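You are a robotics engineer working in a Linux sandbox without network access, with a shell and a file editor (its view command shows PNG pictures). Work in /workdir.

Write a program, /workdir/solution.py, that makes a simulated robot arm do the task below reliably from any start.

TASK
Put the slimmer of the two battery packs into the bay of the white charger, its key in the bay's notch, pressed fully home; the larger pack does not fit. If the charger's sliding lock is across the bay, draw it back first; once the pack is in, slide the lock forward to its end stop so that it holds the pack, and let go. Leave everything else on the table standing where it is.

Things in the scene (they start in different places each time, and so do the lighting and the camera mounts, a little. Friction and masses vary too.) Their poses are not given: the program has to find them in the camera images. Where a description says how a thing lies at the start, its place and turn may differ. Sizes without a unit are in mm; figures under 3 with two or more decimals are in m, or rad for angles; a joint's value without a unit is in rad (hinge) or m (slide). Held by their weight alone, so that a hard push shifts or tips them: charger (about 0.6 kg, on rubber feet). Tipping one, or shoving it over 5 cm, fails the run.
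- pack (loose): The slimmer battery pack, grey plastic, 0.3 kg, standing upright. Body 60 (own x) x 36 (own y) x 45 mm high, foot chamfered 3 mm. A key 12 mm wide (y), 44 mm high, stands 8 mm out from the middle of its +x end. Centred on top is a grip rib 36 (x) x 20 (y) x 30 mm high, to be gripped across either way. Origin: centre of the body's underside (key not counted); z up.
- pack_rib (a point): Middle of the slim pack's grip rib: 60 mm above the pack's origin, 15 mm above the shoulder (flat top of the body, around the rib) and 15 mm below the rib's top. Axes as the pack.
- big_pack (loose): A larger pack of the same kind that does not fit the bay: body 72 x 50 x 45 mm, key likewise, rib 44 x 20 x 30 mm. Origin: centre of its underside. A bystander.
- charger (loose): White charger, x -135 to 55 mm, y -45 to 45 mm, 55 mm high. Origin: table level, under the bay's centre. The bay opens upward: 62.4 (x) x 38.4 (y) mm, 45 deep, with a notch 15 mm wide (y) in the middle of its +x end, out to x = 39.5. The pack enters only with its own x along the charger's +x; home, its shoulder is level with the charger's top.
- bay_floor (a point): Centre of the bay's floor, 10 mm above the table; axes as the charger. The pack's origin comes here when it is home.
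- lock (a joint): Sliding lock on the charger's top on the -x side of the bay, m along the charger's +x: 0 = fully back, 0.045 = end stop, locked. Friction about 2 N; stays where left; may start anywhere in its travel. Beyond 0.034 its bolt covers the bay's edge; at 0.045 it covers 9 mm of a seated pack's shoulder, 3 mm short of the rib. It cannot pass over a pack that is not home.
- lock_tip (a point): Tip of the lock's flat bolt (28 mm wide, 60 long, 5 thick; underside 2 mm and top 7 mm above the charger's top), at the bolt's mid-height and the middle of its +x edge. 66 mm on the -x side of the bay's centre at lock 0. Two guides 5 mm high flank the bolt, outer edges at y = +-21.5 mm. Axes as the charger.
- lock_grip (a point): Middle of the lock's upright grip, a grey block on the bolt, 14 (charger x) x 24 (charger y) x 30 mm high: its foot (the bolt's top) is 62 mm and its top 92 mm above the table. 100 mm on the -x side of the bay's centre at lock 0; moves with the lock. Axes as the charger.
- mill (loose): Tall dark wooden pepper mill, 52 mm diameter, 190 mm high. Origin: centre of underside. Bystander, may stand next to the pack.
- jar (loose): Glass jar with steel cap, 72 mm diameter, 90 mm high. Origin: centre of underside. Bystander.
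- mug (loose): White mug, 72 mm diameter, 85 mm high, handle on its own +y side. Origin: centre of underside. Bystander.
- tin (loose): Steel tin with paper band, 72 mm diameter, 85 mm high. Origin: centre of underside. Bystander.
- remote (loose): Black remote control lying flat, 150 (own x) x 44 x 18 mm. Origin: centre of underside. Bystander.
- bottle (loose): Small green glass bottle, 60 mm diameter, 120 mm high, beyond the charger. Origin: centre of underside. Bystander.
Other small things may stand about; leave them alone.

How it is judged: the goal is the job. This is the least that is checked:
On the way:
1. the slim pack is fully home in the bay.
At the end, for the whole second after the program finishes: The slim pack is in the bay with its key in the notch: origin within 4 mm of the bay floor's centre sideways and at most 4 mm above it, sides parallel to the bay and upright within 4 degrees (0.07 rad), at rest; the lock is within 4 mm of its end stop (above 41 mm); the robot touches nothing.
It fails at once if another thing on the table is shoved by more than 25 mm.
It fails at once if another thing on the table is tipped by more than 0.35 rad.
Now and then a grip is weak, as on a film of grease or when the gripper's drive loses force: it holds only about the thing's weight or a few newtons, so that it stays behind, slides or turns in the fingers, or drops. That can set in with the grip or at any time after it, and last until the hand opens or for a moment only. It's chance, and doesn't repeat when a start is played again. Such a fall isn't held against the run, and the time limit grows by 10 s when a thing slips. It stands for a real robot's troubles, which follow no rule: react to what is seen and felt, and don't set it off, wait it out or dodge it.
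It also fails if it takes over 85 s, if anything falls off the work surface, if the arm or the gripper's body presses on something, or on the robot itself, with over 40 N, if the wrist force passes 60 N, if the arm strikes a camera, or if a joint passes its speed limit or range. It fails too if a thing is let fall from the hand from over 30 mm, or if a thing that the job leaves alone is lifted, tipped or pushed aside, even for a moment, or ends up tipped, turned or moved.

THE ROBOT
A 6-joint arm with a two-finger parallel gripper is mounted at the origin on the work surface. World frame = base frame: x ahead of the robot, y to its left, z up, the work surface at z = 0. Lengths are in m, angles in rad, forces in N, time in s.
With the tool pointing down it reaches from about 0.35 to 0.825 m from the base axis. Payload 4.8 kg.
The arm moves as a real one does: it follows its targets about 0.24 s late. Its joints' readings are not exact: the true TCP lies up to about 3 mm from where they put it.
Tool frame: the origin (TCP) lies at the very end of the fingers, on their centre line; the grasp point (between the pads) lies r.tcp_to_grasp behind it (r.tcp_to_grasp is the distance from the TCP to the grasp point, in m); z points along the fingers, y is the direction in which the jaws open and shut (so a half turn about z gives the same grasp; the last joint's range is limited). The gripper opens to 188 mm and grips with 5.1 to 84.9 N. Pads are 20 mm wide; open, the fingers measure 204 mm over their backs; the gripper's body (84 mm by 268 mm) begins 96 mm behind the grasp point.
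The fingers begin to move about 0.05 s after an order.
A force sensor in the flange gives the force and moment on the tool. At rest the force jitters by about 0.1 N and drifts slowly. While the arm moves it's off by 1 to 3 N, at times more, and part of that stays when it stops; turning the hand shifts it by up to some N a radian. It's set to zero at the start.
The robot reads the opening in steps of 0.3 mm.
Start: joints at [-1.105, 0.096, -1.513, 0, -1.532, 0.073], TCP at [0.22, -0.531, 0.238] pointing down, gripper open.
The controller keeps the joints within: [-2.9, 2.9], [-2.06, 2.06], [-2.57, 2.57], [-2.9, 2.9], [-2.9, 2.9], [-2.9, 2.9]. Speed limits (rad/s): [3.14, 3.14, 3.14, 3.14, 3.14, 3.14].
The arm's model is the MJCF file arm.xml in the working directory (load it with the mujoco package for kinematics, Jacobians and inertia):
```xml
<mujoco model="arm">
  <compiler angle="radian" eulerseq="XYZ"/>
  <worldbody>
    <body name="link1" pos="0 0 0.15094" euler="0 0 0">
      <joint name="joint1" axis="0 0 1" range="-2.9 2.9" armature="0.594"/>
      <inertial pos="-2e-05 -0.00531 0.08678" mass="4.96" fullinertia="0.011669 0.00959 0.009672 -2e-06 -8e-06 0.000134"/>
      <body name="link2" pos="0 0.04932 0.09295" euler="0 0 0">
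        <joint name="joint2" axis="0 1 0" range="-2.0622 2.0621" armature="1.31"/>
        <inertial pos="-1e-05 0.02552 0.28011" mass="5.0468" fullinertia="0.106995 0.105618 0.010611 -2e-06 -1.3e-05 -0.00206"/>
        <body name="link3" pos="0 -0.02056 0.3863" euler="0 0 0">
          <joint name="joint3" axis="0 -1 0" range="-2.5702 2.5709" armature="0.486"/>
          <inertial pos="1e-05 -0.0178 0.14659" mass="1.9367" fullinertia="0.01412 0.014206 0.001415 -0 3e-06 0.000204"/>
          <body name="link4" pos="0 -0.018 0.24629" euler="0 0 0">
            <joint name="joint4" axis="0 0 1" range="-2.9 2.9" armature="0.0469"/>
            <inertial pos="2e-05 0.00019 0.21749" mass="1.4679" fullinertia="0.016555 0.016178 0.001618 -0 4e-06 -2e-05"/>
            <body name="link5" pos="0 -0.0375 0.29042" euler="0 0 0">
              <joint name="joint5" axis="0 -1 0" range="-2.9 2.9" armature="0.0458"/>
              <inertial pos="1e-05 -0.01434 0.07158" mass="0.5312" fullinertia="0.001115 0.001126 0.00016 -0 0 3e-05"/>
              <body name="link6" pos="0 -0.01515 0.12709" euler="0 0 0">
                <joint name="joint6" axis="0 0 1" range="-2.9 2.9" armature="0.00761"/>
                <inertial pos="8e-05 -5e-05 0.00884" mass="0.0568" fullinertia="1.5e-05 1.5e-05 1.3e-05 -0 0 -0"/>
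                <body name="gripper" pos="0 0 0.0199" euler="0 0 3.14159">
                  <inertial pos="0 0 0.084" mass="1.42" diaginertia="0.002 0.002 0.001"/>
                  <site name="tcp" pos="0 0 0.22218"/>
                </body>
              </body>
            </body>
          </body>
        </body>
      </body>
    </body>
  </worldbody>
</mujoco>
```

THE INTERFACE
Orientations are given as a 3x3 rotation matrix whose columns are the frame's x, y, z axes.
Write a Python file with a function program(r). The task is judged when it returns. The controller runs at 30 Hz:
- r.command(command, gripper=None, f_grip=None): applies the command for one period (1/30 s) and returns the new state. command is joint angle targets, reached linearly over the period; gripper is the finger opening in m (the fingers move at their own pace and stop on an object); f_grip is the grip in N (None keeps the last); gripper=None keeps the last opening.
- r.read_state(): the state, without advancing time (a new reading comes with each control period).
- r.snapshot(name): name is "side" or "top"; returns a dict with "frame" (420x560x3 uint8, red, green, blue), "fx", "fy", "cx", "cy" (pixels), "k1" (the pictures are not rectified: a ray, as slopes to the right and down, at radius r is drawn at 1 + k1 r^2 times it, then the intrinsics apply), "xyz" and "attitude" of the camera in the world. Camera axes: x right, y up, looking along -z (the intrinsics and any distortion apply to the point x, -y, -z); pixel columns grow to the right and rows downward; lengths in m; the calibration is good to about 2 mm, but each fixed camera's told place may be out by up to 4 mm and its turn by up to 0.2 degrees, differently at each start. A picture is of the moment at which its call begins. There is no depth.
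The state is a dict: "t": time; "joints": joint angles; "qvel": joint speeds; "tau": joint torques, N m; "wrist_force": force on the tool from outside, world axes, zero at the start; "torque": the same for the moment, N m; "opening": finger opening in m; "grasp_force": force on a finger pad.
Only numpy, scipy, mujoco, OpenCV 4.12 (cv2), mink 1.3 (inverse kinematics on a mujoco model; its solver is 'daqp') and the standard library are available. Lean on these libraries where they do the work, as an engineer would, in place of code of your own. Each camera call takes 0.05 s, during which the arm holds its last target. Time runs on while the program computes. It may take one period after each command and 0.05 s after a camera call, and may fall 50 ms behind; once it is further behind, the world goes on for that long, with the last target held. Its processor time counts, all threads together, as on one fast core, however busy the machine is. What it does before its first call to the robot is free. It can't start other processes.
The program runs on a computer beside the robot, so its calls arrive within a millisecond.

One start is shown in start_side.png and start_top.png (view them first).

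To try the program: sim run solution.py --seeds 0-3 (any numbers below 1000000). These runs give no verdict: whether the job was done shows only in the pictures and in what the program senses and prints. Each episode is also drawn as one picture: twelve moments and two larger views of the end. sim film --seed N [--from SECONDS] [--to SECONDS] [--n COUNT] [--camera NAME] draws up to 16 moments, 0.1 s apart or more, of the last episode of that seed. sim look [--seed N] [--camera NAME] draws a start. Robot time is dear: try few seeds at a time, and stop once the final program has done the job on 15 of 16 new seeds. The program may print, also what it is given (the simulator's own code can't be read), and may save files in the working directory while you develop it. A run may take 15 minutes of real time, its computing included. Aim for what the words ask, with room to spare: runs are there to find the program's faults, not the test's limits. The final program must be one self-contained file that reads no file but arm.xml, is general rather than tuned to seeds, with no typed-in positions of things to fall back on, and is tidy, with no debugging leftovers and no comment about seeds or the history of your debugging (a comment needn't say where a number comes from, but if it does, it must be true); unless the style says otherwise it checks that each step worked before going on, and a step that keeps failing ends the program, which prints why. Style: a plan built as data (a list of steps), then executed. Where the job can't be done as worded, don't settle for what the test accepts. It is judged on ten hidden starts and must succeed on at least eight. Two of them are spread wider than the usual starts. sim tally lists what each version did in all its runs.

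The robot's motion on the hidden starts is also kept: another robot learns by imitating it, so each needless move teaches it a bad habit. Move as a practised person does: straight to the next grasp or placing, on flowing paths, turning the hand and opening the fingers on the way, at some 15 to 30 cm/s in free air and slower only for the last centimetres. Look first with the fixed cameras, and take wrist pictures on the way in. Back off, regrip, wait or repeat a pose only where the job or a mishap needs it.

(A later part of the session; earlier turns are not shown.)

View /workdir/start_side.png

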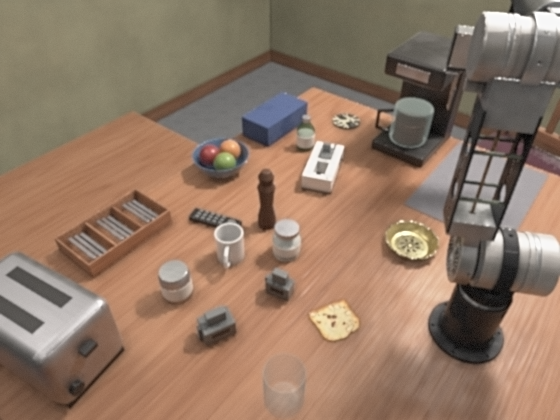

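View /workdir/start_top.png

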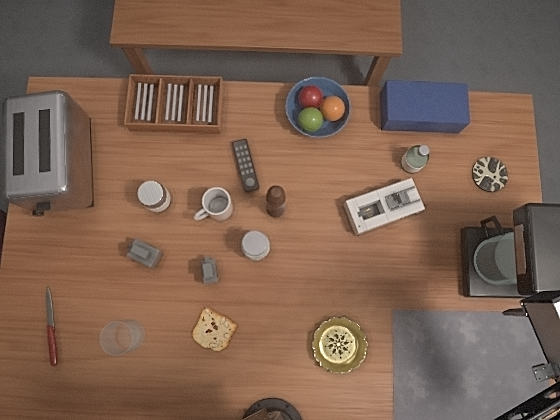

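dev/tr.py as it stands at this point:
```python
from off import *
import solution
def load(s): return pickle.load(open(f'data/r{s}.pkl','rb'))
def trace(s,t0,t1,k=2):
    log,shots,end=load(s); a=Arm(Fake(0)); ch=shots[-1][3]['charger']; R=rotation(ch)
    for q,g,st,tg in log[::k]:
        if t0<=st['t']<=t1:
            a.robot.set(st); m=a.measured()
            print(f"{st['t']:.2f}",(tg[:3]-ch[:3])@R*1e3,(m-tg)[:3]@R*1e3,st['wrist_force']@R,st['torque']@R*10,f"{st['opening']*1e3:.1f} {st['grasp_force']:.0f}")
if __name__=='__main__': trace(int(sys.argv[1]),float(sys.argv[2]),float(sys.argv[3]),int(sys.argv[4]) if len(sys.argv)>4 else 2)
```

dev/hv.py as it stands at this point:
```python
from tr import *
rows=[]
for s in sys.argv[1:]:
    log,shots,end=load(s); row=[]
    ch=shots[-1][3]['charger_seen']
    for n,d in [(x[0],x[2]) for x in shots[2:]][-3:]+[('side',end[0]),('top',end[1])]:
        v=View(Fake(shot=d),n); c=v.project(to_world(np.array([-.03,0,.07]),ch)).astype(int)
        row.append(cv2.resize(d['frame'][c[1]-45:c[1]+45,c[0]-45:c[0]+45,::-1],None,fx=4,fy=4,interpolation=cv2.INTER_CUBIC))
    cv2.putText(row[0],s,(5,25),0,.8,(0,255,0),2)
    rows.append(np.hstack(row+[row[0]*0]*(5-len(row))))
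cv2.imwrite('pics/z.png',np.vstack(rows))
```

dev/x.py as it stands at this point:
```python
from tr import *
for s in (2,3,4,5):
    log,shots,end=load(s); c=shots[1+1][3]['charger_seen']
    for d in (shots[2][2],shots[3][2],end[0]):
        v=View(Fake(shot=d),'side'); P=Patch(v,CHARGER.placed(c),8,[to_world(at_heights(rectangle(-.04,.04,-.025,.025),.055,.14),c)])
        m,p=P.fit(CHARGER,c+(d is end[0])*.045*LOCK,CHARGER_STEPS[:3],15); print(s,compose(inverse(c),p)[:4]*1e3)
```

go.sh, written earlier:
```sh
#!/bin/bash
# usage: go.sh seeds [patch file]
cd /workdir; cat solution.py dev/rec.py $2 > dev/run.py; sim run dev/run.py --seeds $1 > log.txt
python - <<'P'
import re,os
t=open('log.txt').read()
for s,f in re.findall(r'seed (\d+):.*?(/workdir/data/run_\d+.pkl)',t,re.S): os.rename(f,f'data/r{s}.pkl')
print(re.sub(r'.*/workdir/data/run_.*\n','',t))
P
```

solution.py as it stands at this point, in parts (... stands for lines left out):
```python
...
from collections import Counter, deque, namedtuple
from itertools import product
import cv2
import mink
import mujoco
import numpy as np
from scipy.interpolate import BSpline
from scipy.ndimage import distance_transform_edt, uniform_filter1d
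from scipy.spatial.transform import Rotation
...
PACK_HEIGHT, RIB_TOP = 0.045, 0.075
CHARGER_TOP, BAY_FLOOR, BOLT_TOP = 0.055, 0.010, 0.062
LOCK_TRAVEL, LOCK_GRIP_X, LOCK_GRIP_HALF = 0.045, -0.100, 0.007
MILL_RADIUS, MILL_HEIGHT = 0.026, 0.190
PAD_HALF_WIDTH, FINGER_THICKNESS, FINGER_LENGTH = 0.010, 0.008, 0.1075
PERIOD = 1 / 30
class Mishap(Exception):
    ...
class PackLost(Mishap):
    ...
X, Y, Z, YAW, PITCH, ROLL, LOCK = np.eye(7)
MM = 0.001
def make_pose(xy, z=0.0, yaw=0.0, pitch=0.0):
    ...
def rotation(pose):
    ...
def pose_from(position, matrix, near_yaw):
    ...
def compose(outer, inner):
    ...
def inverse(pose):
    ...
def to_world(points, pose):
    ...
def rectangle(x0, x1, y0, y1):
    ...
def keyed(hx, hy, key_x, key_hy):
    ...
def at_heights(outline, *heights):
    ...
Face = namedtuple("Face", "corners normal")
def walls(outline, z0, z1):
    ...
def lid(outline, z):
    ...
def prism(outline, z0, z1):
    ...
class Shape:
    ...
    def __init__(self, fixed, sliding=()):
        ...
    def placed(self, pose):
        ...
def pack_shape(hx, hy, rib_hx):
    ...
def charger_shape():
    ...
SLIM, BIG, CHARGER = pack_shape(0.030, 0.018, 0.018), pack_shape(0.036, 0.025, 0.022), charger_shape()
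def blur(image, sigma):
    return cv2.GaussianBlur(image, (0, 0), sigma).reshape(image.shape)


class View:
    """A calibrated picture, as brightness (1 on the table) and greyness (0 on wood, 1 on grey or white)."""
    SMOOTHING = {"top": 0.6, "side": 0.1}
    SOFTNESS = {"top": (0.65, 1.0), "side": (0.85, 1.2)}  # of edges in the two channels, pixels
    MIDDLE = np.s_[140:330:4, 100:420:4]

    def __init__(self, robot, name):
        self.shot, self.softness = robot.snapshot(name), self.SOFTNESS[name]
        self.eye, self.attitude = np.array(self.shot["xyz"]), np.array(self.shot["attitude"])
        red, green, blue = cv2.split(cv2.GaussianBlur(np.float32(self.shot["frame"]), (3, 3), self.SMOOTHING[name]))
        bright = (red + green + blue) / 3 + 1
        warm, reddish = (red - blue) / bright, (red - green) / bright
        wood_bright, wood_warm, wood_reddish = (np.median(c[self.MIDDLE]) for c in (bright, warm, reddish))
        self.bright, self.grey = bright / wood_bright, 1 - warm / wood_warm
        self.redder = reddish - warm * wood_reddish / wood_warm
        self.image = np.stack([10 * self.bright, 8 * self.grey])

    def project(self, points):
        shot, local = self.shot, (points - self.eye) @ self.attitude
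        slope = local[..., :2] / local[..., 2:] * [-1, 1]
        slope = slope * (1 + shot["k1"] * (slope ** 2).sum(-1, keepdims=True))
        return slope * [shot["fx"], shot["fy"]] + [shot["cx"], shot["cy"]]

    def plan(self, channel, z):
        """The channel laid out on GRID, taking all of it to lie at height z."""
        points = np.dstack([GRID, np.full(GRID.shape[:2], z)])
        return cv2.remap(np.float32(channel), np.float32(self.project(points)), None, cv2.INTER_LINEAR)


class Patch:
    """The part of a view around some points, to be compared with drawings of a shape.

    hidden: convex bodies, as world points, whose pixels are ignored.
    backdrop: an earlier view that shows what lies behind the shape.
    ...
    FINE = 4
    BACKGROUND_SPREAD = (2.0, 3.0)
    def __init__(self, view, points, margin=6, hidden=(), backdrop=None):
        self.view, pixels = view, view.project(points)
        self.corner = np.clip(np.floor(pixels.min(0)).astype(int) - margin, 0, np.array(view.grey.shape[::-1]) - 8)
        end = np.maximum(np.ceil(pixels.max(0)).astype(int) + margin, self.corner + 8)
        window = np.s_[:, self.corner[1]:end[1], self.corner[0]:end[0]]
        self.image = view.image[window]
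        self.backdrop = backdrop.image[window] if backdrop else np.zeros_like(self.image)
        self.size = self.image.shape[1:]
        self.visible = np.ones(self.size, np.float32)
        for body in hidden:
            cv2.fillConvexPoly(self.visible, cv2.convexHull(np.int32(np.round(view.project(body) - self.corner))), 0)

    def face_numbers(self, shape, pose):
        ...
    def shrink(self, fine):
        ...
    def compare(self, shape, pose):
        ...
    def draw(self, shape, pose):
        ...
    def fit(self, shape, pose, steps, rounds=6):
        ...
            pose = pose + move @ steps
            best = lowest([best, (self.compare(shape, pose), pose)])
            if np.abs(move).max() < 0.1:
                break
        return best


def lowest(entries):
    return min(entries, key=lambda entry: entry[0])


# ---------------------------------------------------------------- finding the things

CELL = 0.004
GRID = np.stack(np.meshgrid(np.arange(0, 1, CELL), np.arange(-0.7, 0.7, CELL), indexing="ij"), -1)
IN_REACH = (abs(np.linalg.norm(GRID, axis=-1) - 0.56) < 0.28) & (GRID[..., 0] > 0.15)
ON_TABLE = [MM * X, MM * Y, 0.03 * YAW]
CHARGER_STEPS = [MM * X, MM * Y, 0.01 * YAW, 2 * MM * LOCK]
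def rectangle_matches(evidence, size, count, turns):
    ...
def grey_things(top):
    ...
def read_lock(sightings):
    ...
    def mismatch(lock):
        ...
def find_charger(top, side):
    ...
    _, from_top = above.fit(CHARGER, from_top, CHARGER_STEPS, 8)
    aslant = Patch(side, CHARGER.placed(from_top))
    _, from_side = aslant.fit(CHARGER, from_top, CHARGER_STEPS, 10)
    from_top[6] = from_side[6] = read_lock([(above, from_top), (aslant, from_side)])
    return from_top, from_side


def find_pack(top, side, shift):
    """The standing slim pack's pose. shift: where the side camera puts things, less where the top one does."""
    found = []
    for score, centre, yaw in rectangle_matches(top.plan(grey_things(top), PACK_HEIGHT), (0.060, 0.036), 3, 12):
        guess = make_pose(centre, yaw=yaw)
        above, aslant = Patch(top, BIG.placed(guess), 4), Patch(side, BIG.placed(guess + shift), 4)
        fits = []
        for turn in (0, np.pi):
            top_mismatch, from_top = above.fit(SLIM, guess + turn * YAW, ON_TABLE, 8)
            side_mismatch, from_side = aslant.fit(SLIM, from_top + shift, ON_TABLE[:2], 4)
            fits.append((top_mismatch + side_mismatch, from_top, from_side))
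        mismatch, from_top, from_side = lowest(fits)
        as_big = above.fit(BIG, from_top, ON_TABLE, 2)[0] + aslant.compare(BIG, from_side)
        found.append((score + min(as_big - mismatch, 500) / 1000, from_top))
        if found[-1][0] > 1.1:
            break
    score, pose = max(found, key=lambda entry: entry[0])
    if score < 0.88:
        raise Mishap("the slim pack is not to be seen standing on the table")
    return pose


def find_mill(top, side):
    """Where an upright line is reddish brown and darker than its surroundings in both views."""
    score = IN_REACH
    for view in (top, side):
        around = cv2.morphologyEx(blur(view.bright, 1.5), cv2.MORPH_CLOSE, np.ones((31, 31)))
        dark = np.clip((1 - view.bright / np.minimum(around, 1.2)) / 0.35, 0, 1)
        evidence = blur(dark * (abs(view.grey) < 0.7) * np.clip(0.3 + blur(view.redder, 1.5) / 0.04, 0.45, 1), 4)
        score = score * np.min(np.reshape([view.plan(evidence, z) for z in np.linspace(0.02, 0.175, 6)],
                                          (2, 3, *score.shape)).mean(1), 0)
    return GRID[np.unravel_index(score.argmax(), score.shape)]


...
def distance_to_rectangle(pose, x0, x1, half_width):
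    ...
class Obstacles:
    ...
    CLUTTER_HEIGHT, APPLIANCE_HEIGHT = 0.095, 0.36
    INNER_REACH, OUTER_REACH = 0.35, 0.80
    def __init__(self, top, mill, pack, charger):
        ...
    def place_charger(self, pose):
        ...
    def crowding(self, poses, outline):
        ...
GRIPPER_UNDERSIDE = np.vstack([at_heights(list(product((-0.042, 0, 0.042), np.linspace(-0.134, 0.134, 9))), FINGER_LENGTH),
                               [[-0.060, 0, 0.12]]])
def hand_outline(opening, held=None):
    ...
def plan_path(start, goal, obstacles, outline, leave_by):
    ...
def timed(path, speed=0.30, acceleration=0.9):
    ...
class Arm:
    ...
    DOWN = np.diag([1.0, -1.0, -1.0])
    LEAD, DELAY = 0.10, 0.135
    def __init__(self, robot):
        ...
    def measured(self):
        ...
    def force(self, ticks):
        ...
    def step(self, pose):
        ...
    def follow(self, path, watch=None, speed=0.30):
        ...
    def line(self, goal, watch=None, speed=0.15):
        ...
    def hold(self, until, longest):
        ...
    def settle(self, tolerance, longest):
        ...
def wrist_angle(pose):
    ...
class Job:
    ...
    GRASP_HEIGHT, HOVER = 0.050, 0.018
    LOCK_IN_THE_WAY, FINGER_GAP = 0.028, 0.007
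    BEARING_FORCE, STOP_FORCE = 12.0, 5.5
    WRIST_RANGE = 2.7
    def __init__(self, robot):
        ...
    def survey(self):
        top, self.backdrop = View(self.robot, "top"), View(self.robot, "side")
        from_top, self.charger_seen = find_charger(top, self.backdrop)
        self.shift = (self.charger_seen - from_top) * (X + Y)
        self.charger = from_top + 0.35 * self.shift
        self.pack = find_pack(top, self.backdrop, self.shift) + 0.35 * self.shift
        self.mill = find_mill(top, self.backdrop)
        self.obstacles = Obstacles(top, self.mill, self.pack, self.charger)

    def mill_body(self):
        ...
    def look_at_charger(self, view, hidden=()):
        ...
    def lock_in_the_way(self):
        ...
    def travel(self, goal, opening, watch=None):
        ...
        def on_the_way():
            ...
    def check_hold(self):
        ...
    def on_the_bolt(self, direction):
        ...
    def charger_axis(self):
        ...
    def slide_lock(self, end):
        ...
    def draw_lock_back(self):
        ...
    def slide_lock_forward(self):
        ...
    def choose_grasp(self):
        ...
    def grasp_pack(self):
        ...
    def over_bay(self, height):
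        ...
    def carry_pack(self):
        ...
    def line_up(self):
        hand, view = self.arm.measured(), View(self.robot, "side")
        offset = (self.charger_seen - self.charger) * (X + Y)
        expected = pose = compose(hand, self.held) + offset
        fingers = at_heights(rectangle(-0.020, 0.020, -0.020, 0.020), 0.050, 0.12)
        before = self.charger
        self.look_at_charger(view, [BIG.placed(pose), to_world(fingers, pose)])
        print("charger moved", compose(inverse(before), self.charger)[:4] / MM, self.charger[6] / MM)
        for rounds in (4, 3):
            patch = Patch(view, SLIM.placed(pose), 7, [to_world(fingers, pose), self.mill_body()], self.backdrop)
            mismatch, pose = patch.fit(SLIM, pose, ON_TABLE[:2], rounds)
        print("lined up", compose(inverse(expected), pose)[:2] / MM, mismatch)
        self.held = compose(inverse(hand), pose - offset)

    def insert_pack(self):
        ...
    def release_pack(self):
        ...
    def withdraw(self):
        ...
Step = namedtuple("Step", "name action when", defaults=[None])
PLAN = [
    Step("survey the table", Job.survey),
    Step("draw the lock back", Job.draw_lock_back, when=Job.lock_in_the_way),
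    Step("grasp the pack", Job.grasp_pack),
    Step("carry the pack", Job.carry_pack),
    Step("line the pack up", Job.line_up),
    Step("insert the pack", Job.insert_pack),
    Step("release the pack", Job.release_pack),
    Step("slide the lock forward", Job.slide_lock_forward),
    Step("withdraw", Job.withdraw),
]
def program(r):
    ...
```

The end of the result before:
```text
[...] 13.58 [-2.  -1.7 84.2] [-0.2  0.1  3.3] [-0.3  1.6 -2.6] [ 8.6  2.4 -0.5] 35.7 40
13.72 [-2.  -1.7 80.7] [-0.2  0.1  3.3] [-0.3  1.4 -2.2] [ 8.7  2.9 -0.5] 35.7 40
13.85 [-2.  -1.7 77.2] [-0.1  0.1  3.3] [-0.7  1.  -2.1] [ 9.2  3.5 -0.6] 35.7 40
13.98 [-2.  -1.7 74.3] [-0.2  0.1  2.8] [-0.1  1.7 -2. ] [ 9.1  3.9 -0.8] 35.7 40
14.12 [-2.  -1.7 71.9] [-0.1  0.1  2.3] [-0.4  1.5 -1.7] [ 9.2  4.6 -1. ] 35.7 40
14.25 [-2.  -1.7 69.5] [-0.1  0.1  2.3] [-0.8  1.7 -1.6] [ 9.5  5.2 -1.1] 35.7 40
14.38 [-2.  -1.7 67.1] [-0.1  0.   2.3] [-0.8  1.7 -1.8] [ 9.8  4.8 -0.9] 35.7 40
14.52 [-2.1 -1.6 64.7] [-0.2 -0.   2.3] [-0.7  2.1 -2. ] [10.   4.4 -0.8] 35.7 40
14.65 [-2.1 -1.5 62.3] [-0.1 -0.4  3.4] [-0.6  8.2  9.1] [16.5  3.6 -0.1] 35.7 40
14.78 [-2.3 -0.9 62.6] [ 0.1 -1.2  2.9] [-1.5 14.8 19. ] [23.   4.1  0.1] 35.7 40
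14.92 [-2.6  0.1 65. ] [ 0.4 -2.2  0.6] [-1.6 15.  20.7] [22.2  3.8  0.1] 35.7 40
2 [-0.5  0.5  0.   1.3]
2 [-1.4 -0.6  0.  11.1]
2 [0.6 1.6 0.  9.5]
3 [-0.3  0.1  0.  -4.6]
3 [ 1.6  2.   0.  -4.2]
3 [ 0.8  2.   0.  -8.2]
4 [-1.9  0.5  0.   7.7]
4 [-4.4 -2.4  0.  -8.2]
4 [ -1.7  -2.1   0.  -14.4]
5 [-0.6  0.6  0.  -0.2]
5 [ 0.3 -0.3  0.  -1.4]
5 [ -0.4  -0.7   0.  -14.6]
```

```bash
cd /workdir; python - <<'E'
s=open('solution.py').read()
s=s.replace("backdrop: an earlier view that shows what lies behind the shape.","backdrop: an image of what lies behind the shape.")
s=s.replace('''        window = np.s_[:, self.corner[1]:end[1], self.corner[0]:end[0]]
        self.image = view.image[window]
        self.backdrop = backdrop.image[window] if backdrop else np.zeros_like(self.image)''','''        self.window = np.s_[:, self.corner[1]:end[1], self.corner[0]:end[0]]
        self.image = view.image[self.window]
        self.backdrop = np.zeros_like(self.image) if backdrop is None else backdrop[self.window]''')
s=s.replace('''def lowest(entries):''','''def redrawn(view, shape, was, now):
    """The view's image as it would be had the shape moved from one pose to another."""
    patch, image = Patch(view, np.vstack([shape.placed(was), shape.placed(now)])), view.image.copy()
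    patch.compare(shape, was)
    image[patch.window] += (patch.draw(shape, now) - patch.draw(shape, was)).reshape(patch.image.shape)
    return image


def lowest(entries):''')
s=s.replace('''        top, self.backdrop = View(self.robot, "top"), View(self.robot, "side")
        from_top, self.charger_seen = find_charger(top, self.backdrop)
''','''        top, side = View(self.robot, "top"), View(self.robot, "side")
        from_top, self.charger_seen = find_charger(top, side)
        self.empty_scene = side, CHARGER, self.charger_seen.copy()
''').replace("find_pack(top, self.backdrop,","find_pack(top, side,").replace("find_mill(top, self.backdrop)","find_mill(top, side)")
s=s.replace("        for rounds in (4, 3):","        backdrop = redrawn(*self.empty_scene, self.charger_seen)\n        for rounds in (4, 3):").replace("self.mill_body()], self.backdrop)","self.mill_body()], backdrop)")
open('solution.py','w').write(s)
E
cat > dev/p_home.py <<'E'
_rel=Job.release_pack
def _r(self):
    self.robot.snapshot('side'); _rel(self)
def _c(self):
    done=[]
    def w():
        self.check_hold(); m=self.arm.measured()
        if not done and np.linalg.norm((m-goal)[:3])<.045: done.append(1); self.robot.snapshot('side')
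    goal=self.over_bay(CHARGER_TOP+self.HOVER); self.travel(goal,0.0,w); self.arm.settle(.002,.2)
PLAN=[s._replace(action={_rel:_r,Job.carry_pack:_c}.get(s.action,s.action)) for s in PLAN]
E
dev/go.sh 6-13 dev/p_home.py | grep -v ' s: '
```

```text
seed 6: ran (6.97 s, 0.61 s of it while the program computed)
  peaks (forces smoothed over 0.04 s; joint_speed as a share of its limit): {'wrist_N': 3.16, 'joint_speed': 0.27}
  printed:
    failed: the pack slipped out of the fingers
    end 5.6
seed 7: ran (17.57 s, 0.59 s of it while the program computed)
  peaks (forces smoothed over 0.04 s; joint_speed as a share of its limit): {'wrist_N': 21.45, 'joint_speed': 0.25}
  printed:
    charger moved [-0.  0.  0.  0.] 5.0
    lined up [-0.45 -2.96] 147.32137
    inserted [-0.08 -0.33  0.14] [ 0.05 -0.22 15.81]
    lock -1.7780279654203146 True
    end 16.2
seed 8: ran (13.29 s, 0.59 s of it while the program computed)
  peaks (forces smoothed over 0.04 s; joint_speed as a share of its limit): {'wrist_N': 20.36, 'joint_speed': 0.62}
  printed:
    lock -1.0742450305446307 True
    charger moved [-0.45  1.53  0.    0.  ] 0.0
    lined up [-12.48   1.61] 153.89012
    inserted [ 0.   -0.95 44.26] [-1.98  0.43 17.62]
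    failed: the pack did not go home
    end 11.9
seed 9: ran (10.91 s, 0.57 s of it while the program computed)
  peaks (forces smoothed over 0.04 s; joint_speed as a share of its limit): {'wrist_N': 14.77, 'joint_speed': 0.31}
  printed:
    charger moved [-0.05 -0.58  0.    0.  ] 13.0
    lined up [ 0. -0.] 154.58768
    inserted [ 0.52  0.11 44.72] [-1.85 -0.82 18.1 ]
    failed: the pack did not go home
    end 9.5
seed 10: ran (16.81 s, 0.49 s of it while the program computed)
  peaks (forces smoothed over 0.04 s; joint_speed as a share of its limit): {'wrist_N': 20.65, 'joint_speed': 0.25}
  printed:
    charger moved [ 0.31 -0.53  0.    0.  ] 15.0
    lined up [-1.27  3.3 ] 66.921875
    inserted [-0.06 -0.08  0.05] [-6.77  2.33 18.85]
    lock -0.3874973714962232 True
    end 15.4
seed 11: ran (6.86 s, 0.59 s of it while the program computed)
  peaks (forces smoothed over 0.04 s; joint_speed as a share of its limit): {'wrist_N': 3.06, 'joint_speed': 0.27}
  printed:
    failed: the pack slipped out of the fingers
    end 5.5
seed 12: ran (10.22 s, 0.59 s of it while the program computed)
  peaks (forces smoothed over 0.04 s; joint_speed as a share of its limit): {'wrist_N': 18.83, 'joint_speed': 0.31}
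  printed:
    lock -2.7973681183780346 True
    failed: the pack slipped out of the fingers
    end 8.8
seed 13: ran (21.66 s, 0.47 s of it while the program computed)
  peaks (forces smoothed over 0.04 s; joint_speed as a share of its limit): {'wrist_N': 21.15, 'joint_speed': 0.53}
  printed:
    lock 1.297294223019406 True
    charger moved [-1.5  -0.17  0.    0.  ] 0.0
    lined up [ 2.61 -0.23] 98.6658
    inserted [-0.11 -0.08  0.16] [-5.97  1.86 18.92]
    lock -0.17520974193838829 True
    end 20.3
seed 6 drawn, picture: /workdir/pics/film_64_6.png
seed 7 drawn, picture: /workdir/pics/film_64_7.png
seed 8 drawn, picture: /workdir/pics/film_64_8.png
seed 9 drawn, picture: /workdir/pics/film_64_9.png
seed 10 drawn, picture: /workdir/pics/film_64_10.png
seed 11 drawn, picture: /workdir/pics/film_64_11.png
seed 12 drawn, picture: /workdir/pics/film_64_12.png
seed 13 drawn, picture: /workdir/pics/film_64_13.png
8 run
```

```bash
cd /workdir; python dev/tr.py 6 4.4 5.6; echo; python dev/tr.py 11 4.3 5.5 3;echo;  python dev/tr.py 12 7.5 8.8 3; python dev/hv.py 7 8 9 10; cp pics/z.png pics/z2.png; cat > dev/x.py <<'E'
from tr import *
rows=[]
for s in (6,11,12):
    log,shots,end=load(s); import re
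    j=Job(Fake(s)); j.survey(); row=[]
    for n,d in (('top',shots[0][2]),('side',shots[1][2]),('side',end[0])):
        v=View(Fake(shot=d),n); c=v.project(j.pack[:3]+[0,0,.05]).astype(int); f=np.pad(d['frame'],((50,50),(50,50),(0,0)))
        row.append(cv2.resize(f[c[1]:c[1]+100,c[0]:c[0]+100,::-1],None,fx=4,fy=4,interpolation=cv2.INTER_CUBIC))
    rows.append(np.hstack(row))
cv2.imwrite('pics/z.png',np.vstack(rows))
E
python dev/x.py
```

View /workdir/pics/z.png

View /workdir/pics/z2.png

```text


Traceback (most recent call last):
  File "/workdir/dev/tr.py", line 10, in <module>
    if __name__=='__main__': trace(int(sys.argv[1]),float(sys.argv[2]),float(sys.argv[3]),int(sys.argv[4]) if len(sys.argv)>4 else 2)
                             ~~~~~^^^^^^^^^^^^^^^^^^^^^^^^^^^^^^^^^^^^^^^^^^^^^^^^^^^^^^^^^^^^^^^^^^^^^^^^^^^^^^^^^^^^^^^^^^^^^^^^^^^
  File "/workdir/dev/tr.py", line 5, in trace
    log,shots,end=load(s); a=Arm(Fake(0)); ch=shots[-1][3]['charger']; R=rotation(ch)
                                              ~~~~~~~~~~~~^^^^^^^^^^^
KeyError: 'charger'
Traceback (most recent call last):
  File "/workdir/dev/tr.py", line 10, in <module>
    if __name__=='__main__': trace(int(sys.argv[1]),float(sys.argv[2]),float(sys.argv[3]),int(sys.argv[4]) if len(sys.argv)>4 else 2)
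                             ~~~~~^^^^^^^^^^^^^^^^^^^^^^^^^^^^^^^^^^^^^^^^^^^^^^^^^^^^^^^^^^^^^^^^^^^^^^^^^^^^^^^^^^^^^^^^^^^^^^^^^^^
  File "/workdir/dev/tr.py", line 5, in trace
    log,shots,end=load(s); a=Arm(Fake(0)); ch=shots[-1][3]['charger']; R=rotation(ch)
                                              ~~~~~~~~~~~~^^^^^^^^^^^
KeyError: 'charger'
Traceback (most recent call last):
  File "/workdir/dev/tr.py", line 10, in <module>
    if __name__=='__main__': trace(int(sys.argv[1]),float(sys.argv[2]),float(sys.argv[3]),int(sys.argv[4]) if len(sys.argv)>4 else 2)
                             ~~~~~^^^^^^^^^^^^^^^^^^^^^^^^^^^^^^^^^^^^^^^^^^^^^^^^^^^^^^^^^^^^^^^^^^^^^^^^^^^^^^^^^^^^^^^^^^^^^^^^^^^
  File "/workdir/dev/tr.py", line 5, in trace
    log,shots,end=load(s); a=Arm(Fake(0)); ch=shots[-1][3]['charger']; R=rotation(ch)
                                              ~~~~~~~~~~~~^^^^^^^^^^^
KeyError: 'charger'
```

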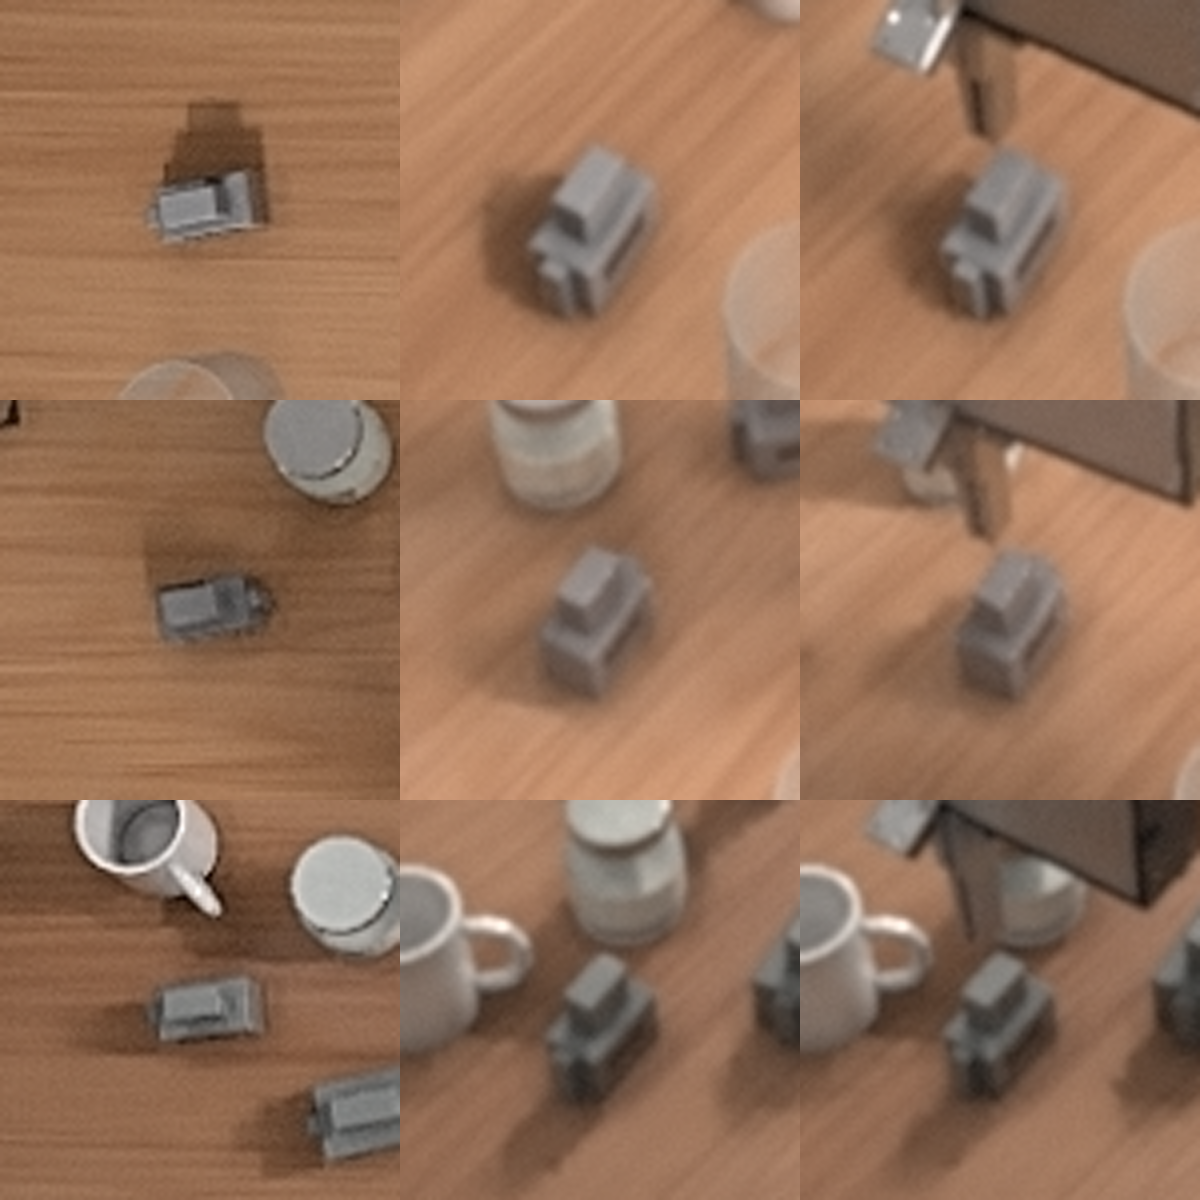

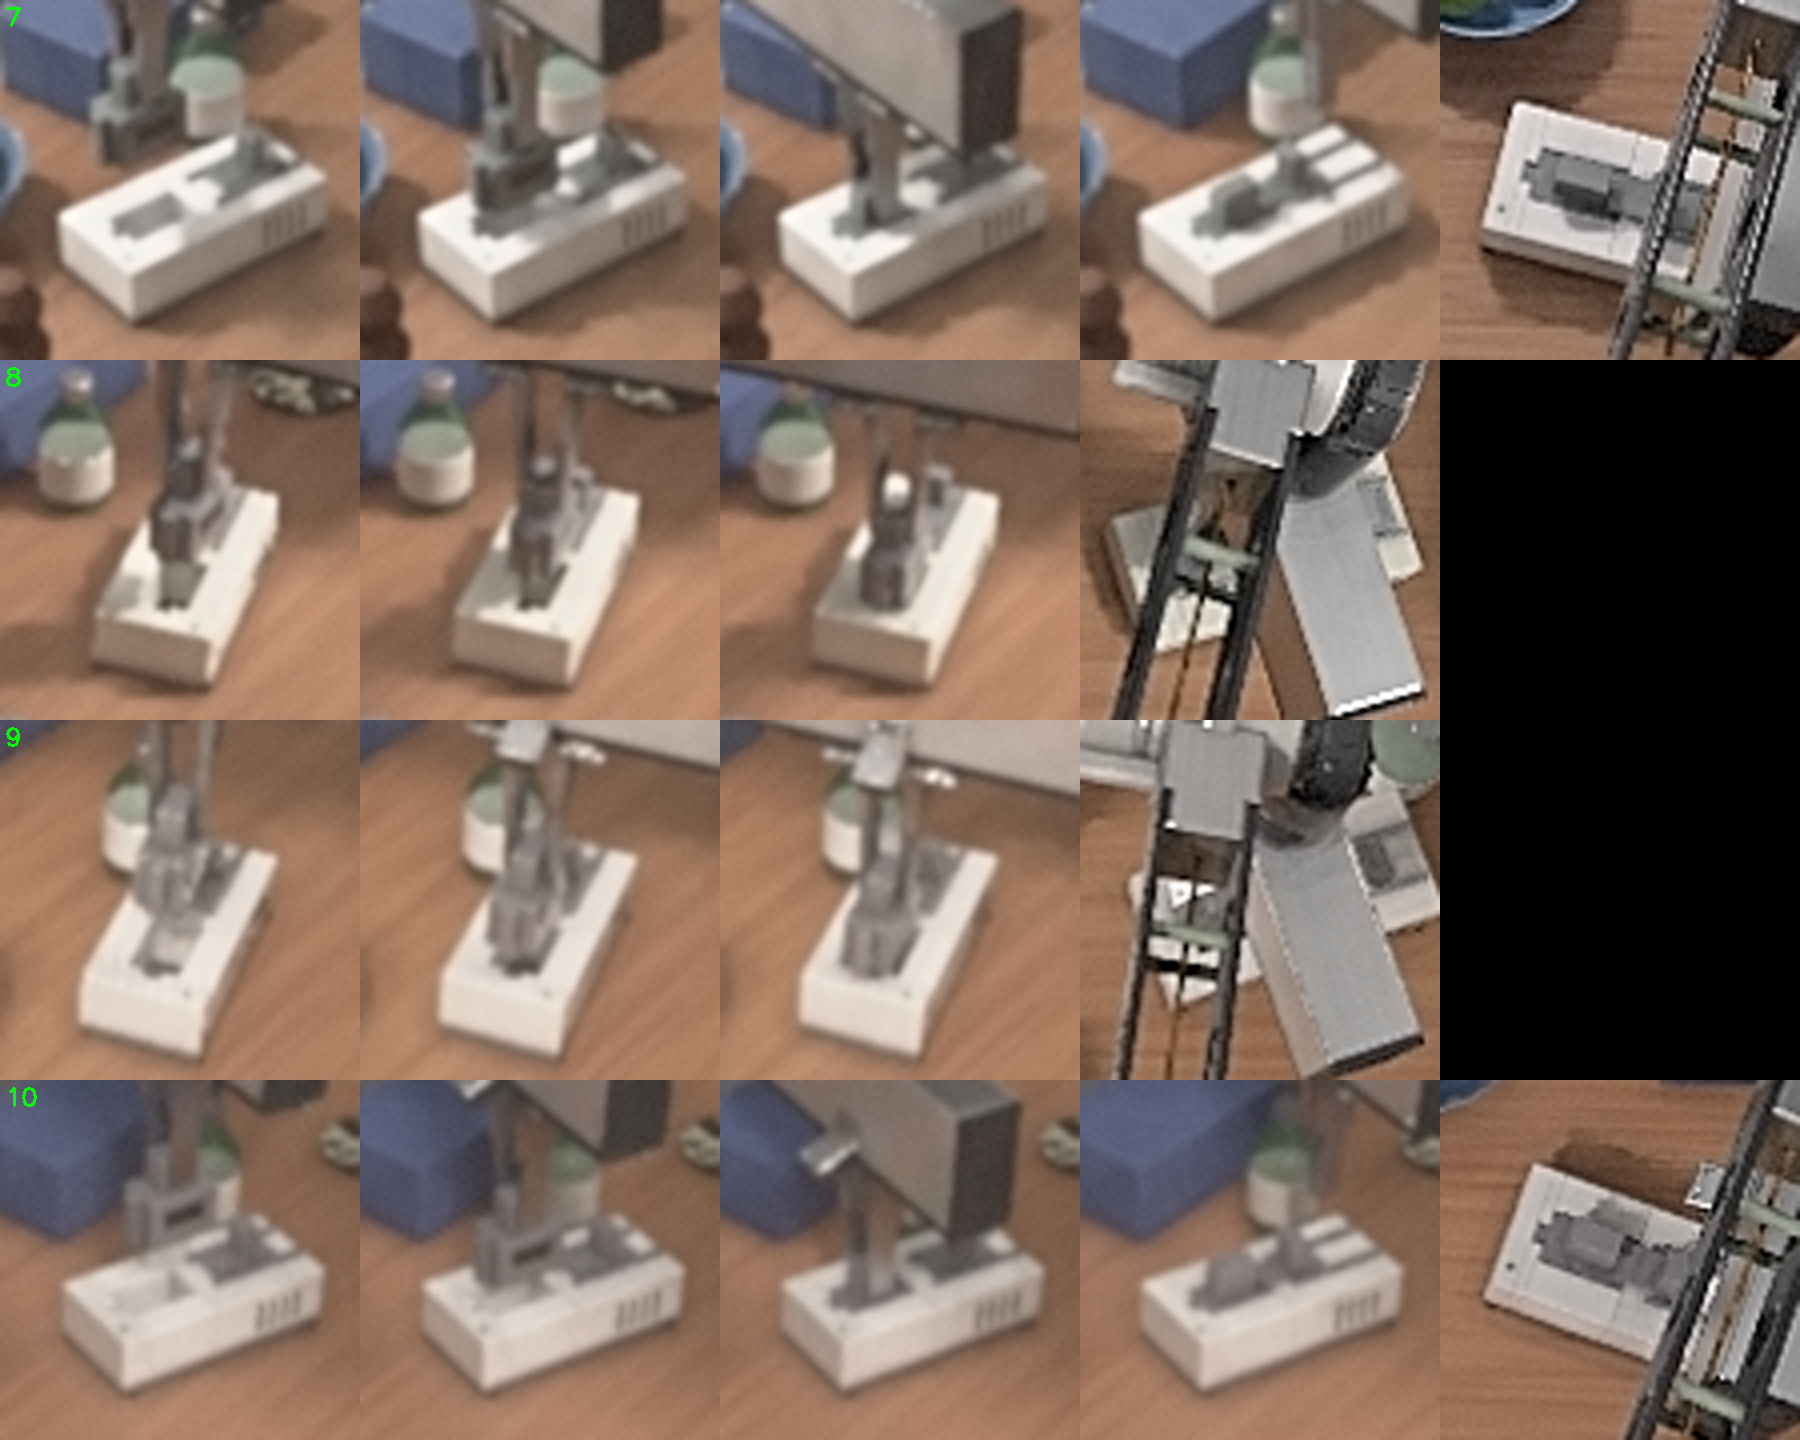

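```bash
cd /workdir; sed -i "s/ch=shots\[-1\]\[3\]\['charger'\]/ch=shots[-1][3].get('charger',np.zeros(7))/" dev/tr.py; python dev/tr.py 6 4.5 5.6; echo; python dev/tr.py 11 4.4 5.5 3;echo;  python dev/tr.py 12 7.7 8.8 3; sim tally
```

```text
4.54 [358.1 384.2  50.9] [-0.2  2.2  9.7] [-0.4 -0.3  0.4] [ 0.2  0.2 -0. ] 46.1 0
4.61 [358.1 384.2  50. ] [-0.3  1.8  5.6] [-0.2 -0.7  0.2] [-0.3  0.3  0.2] 46.1 0
4.67 [358.1 384.2  50. ] [-0.3  1.6  2.9] [ 0.3 -0.5  0.6] [-0.   0.1  0. ] 46.1 0
4.74 [358.1 384.2  50. ] [-0.4  1.4  1.6] [ 0.1 -0.3  0.3] [-0.1  0.3  0. ] 46.1 0
4.81 [358.1 384.2  50. ] [-0.4  1.3  1.1] [ 0.1 -0.4  0.3] [-0.1  0.2  0.2] 40.9 0
4.88 [358.1 384.2  50. ] [-0.4  1.2  0.8] [ 0.2 -0.1  0.2] [-0.1  0.1  0.1] 27.4 0
4.94 [358.1 384.2  50. ] [-0.3  1.2  0.6] [ 1.2 -0.4  0.4] [0.4 0.4 0.1] 19.8 40
5.01 [358.1 384.2  51.3] [-0.3  1.2 -0.7] [ 0.1 -0.2  1.1] [0.2 0.8 0.1] 19.8 40
5.08 [358.1 384.2  54.4] [-0.3  1.2 -3.8] [ 0.1 -0.2  1. ] [0.2 0.8 0.1] 19.8 40
5.14 [358.1 384.2  59.3] [-0.4  0.9 -8.7] [ 1.2  0.6 -0.7] [ 2. -2.  0.] 19.8 13
5.21 [358.1 384.2  67. ] [ -2.   -1.2 -16.2] [ 0.4  0.3 -2.1] [ 1.3 -1.6  0.2] 19.8 8
5.28 [358.1 384.   77.8] [ -3.  -3. -23.] [ 0.8 -0.5 -3.8] [-0.2 -1.1  0.1] 19.8 7
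5.34 [358.  383.6  92.4] [ -2.7  -2.5 -28.5] [ 0.9  0.2 -4.2] [0.2 1.  0. ] 19.8 7
5.41 [358.  382.4 110.1] [ -2.6  -1.6 -33.8] [ 1.6 -0.7 -1.9] [-0.3 -0.1 -0.1] 12.8 0
5.47 [357.9 381.7 118.8] [ -1.9  -0.8 -27.2] [ 2.3 -1.2 -0. ] [-0.  -0.2  0.1] 3.0 0
5.54 [357.9 381.4 121.9] [ -0.9  -0.3 -15.1] [ 1.1 -1.2  4.7] [-0.2 -0.5  0.2] 0.9 0

4.42 [424.6 352.2  50.8] [0.2 2.4 9.8] [ 0.6  0.1 -0.7] [ 0.1 -0.  -0.1] 46.1 0
4.53 [424.6 352.2  50. ] [-0.1  2.   4.2] [-0.4  0.5  0. ] [-0.   0.1  0.1] 46.1 0
4.62 [424.6 352.2  50. ] [-0.2  1.7  1.7] [-1.1 -0.1  0.6] [-0.1  0.1  0. ] 46.1 0
4.72 [424.6 352.2  50. ] [-0.3  1.5  1. ] [-0.2 -0.2  0.3] [-0.  0.  0.] 34.5 0
4.83 [424.6 352.2  50. ] [-0.3  1.3  0.7] [0.3 0.1 0.6] [-0.1  0.7 -0.1] 19.8 40
4.92 [424.6 352.2  52.6] [-0.3  1.4 -1.9] [-0.2  0.5  1.8] [ 0.4  0.2 -0.1] 19.8 40
5.03 [424.6 352.2  59.3] [-0.4  1.2 -8.6] [ 0.6  1.1 -0.2] [ 2.1 -1.2 -0. ] 19.8 16
5.12 [424.6 352.1  72. ] [ -3.2  -2.2 -20.3] [-1.4  0.8 -2.4] [ 0. -0. -0.] 19.8 13
5.22 [424.6 351.5  92.3] [ -4.2  -3.1 -28.9] [-0.4  1.1 -3.3] [0.  0.5 0. ] 19.8 13
5.33 [424.8 349.9 115.4] [ -2.9  -0.7 -31.9] [-1.4  0.4 -1. ] [ 0.2 -0.1 -0.1] 6.4 0
5.42 [424.9 349.4 121.7] [ -0.9   0.2 -15. ] [0.2 0.1 3.4] [ 0.2 -0.2 -0.1] 0.9 0

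7.72 [479.8 313.8  52.4] [ 2.   1.6 15.5] [-0.5  0.8 -0.2] [-0.2 -0.5  0.1] 46.1 0
7.83 [479.8 313.8  50.1] [1.2 1.  7.7] [-0.5  1.   0.1] [-0.2 -0.2  0.2] 46.1 0
7.92 [479.8 313.8  50. ] [0.8 0.7 3.1] [-0.6  0.4  0.5] [-0.2 -0.3  0.1] 46.1 0
8.03 [479.8 313.8  50. ] [0.5 0.8 1.5] [-0.5  0.3  0.4] [-0.2 -0.5  0.1] 45.1 0
8.12 [479.8 313.8  50. ] [0.  0.7 0.9] [-1.5  1.  -1.1] [0.3 0.5 0.3] 27.4 0
8.22 [479.8 313.8  50.4] [-1.4 -0.4  0.3] [-0.4  0.9  1. ] [-0.5  0.2  0.2] 19.8 40
8.32 [479.8 313.8  54.4] [-1.4 -0.4 -3.6] [-0.5  0.4  1.4] [-0.7 -0.3  0.3] 19.8 40
8.43 [479.8 313.8  62.9] [ -1.5  -0.4 -12.2] [-0.4  0.6  0.5] [-0.1 -0.5  0.2] 19.8 10
8.53 [479.8 313.6  77.8] [ -1.9  -0.7 -23.6] [-0.8  0.7 -3.2] [-0.  -1.   0.3] 19.8 9
8.62 [479.4 312.6 101. ] [ -1.6   0.3 -31.8] [-2.3  0.4 -2.2] [-0.1  0.   0.1] 19.8 9
8.72 [478.8 311.  118.7] [ -0.4   2.1 -27.3] [-0.3  1.8 -1.1] [ 0.  -0.5  0.3] 3.0 0
version 1, dev/snap.py: 4 runs, on seeds 0-3; peak wrist force 0 N, highest fall 0 mm, largest shift of a thing to be left alone 0 mm
version 2, dev/snap.py: 12 runs, on seeds 4-15; peak wrist force 0 N, highest fall 0 mm, largest shift of a thing to be left alone 0 mm
version 3, dev/snap.py: 32 runs, on seeds 16-47; peak wrist force 0 N, highest fall 0 mm, largest shift of a thing to be left alone 0 mm
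version 4, dev/probe.py: 1 runs, on seeds 6; peak wrist force 3 N, highest fall 0 mm, largest shift of a thing to be left alone 0 mm
version 5, dev/run.py: 3 runs, on seeds 0-2; peak wrist force 17 N, highest fall 0 mm, largest shift of a thing to be left alone 0 mm
version 6, dev/run.py: 4 runs, on seeds 2-5; peak wrist force 27 N, highest fall 0 mm, largest shift of a thing to be left alone 0 mm
version 7, dev/run.py: 8 runs, on seeds 6-13; peak wrist force 21 N, highest fall 0 mm, largest shift of a thing to be left alone 0 mm
The program as it stands hasn't run.
```

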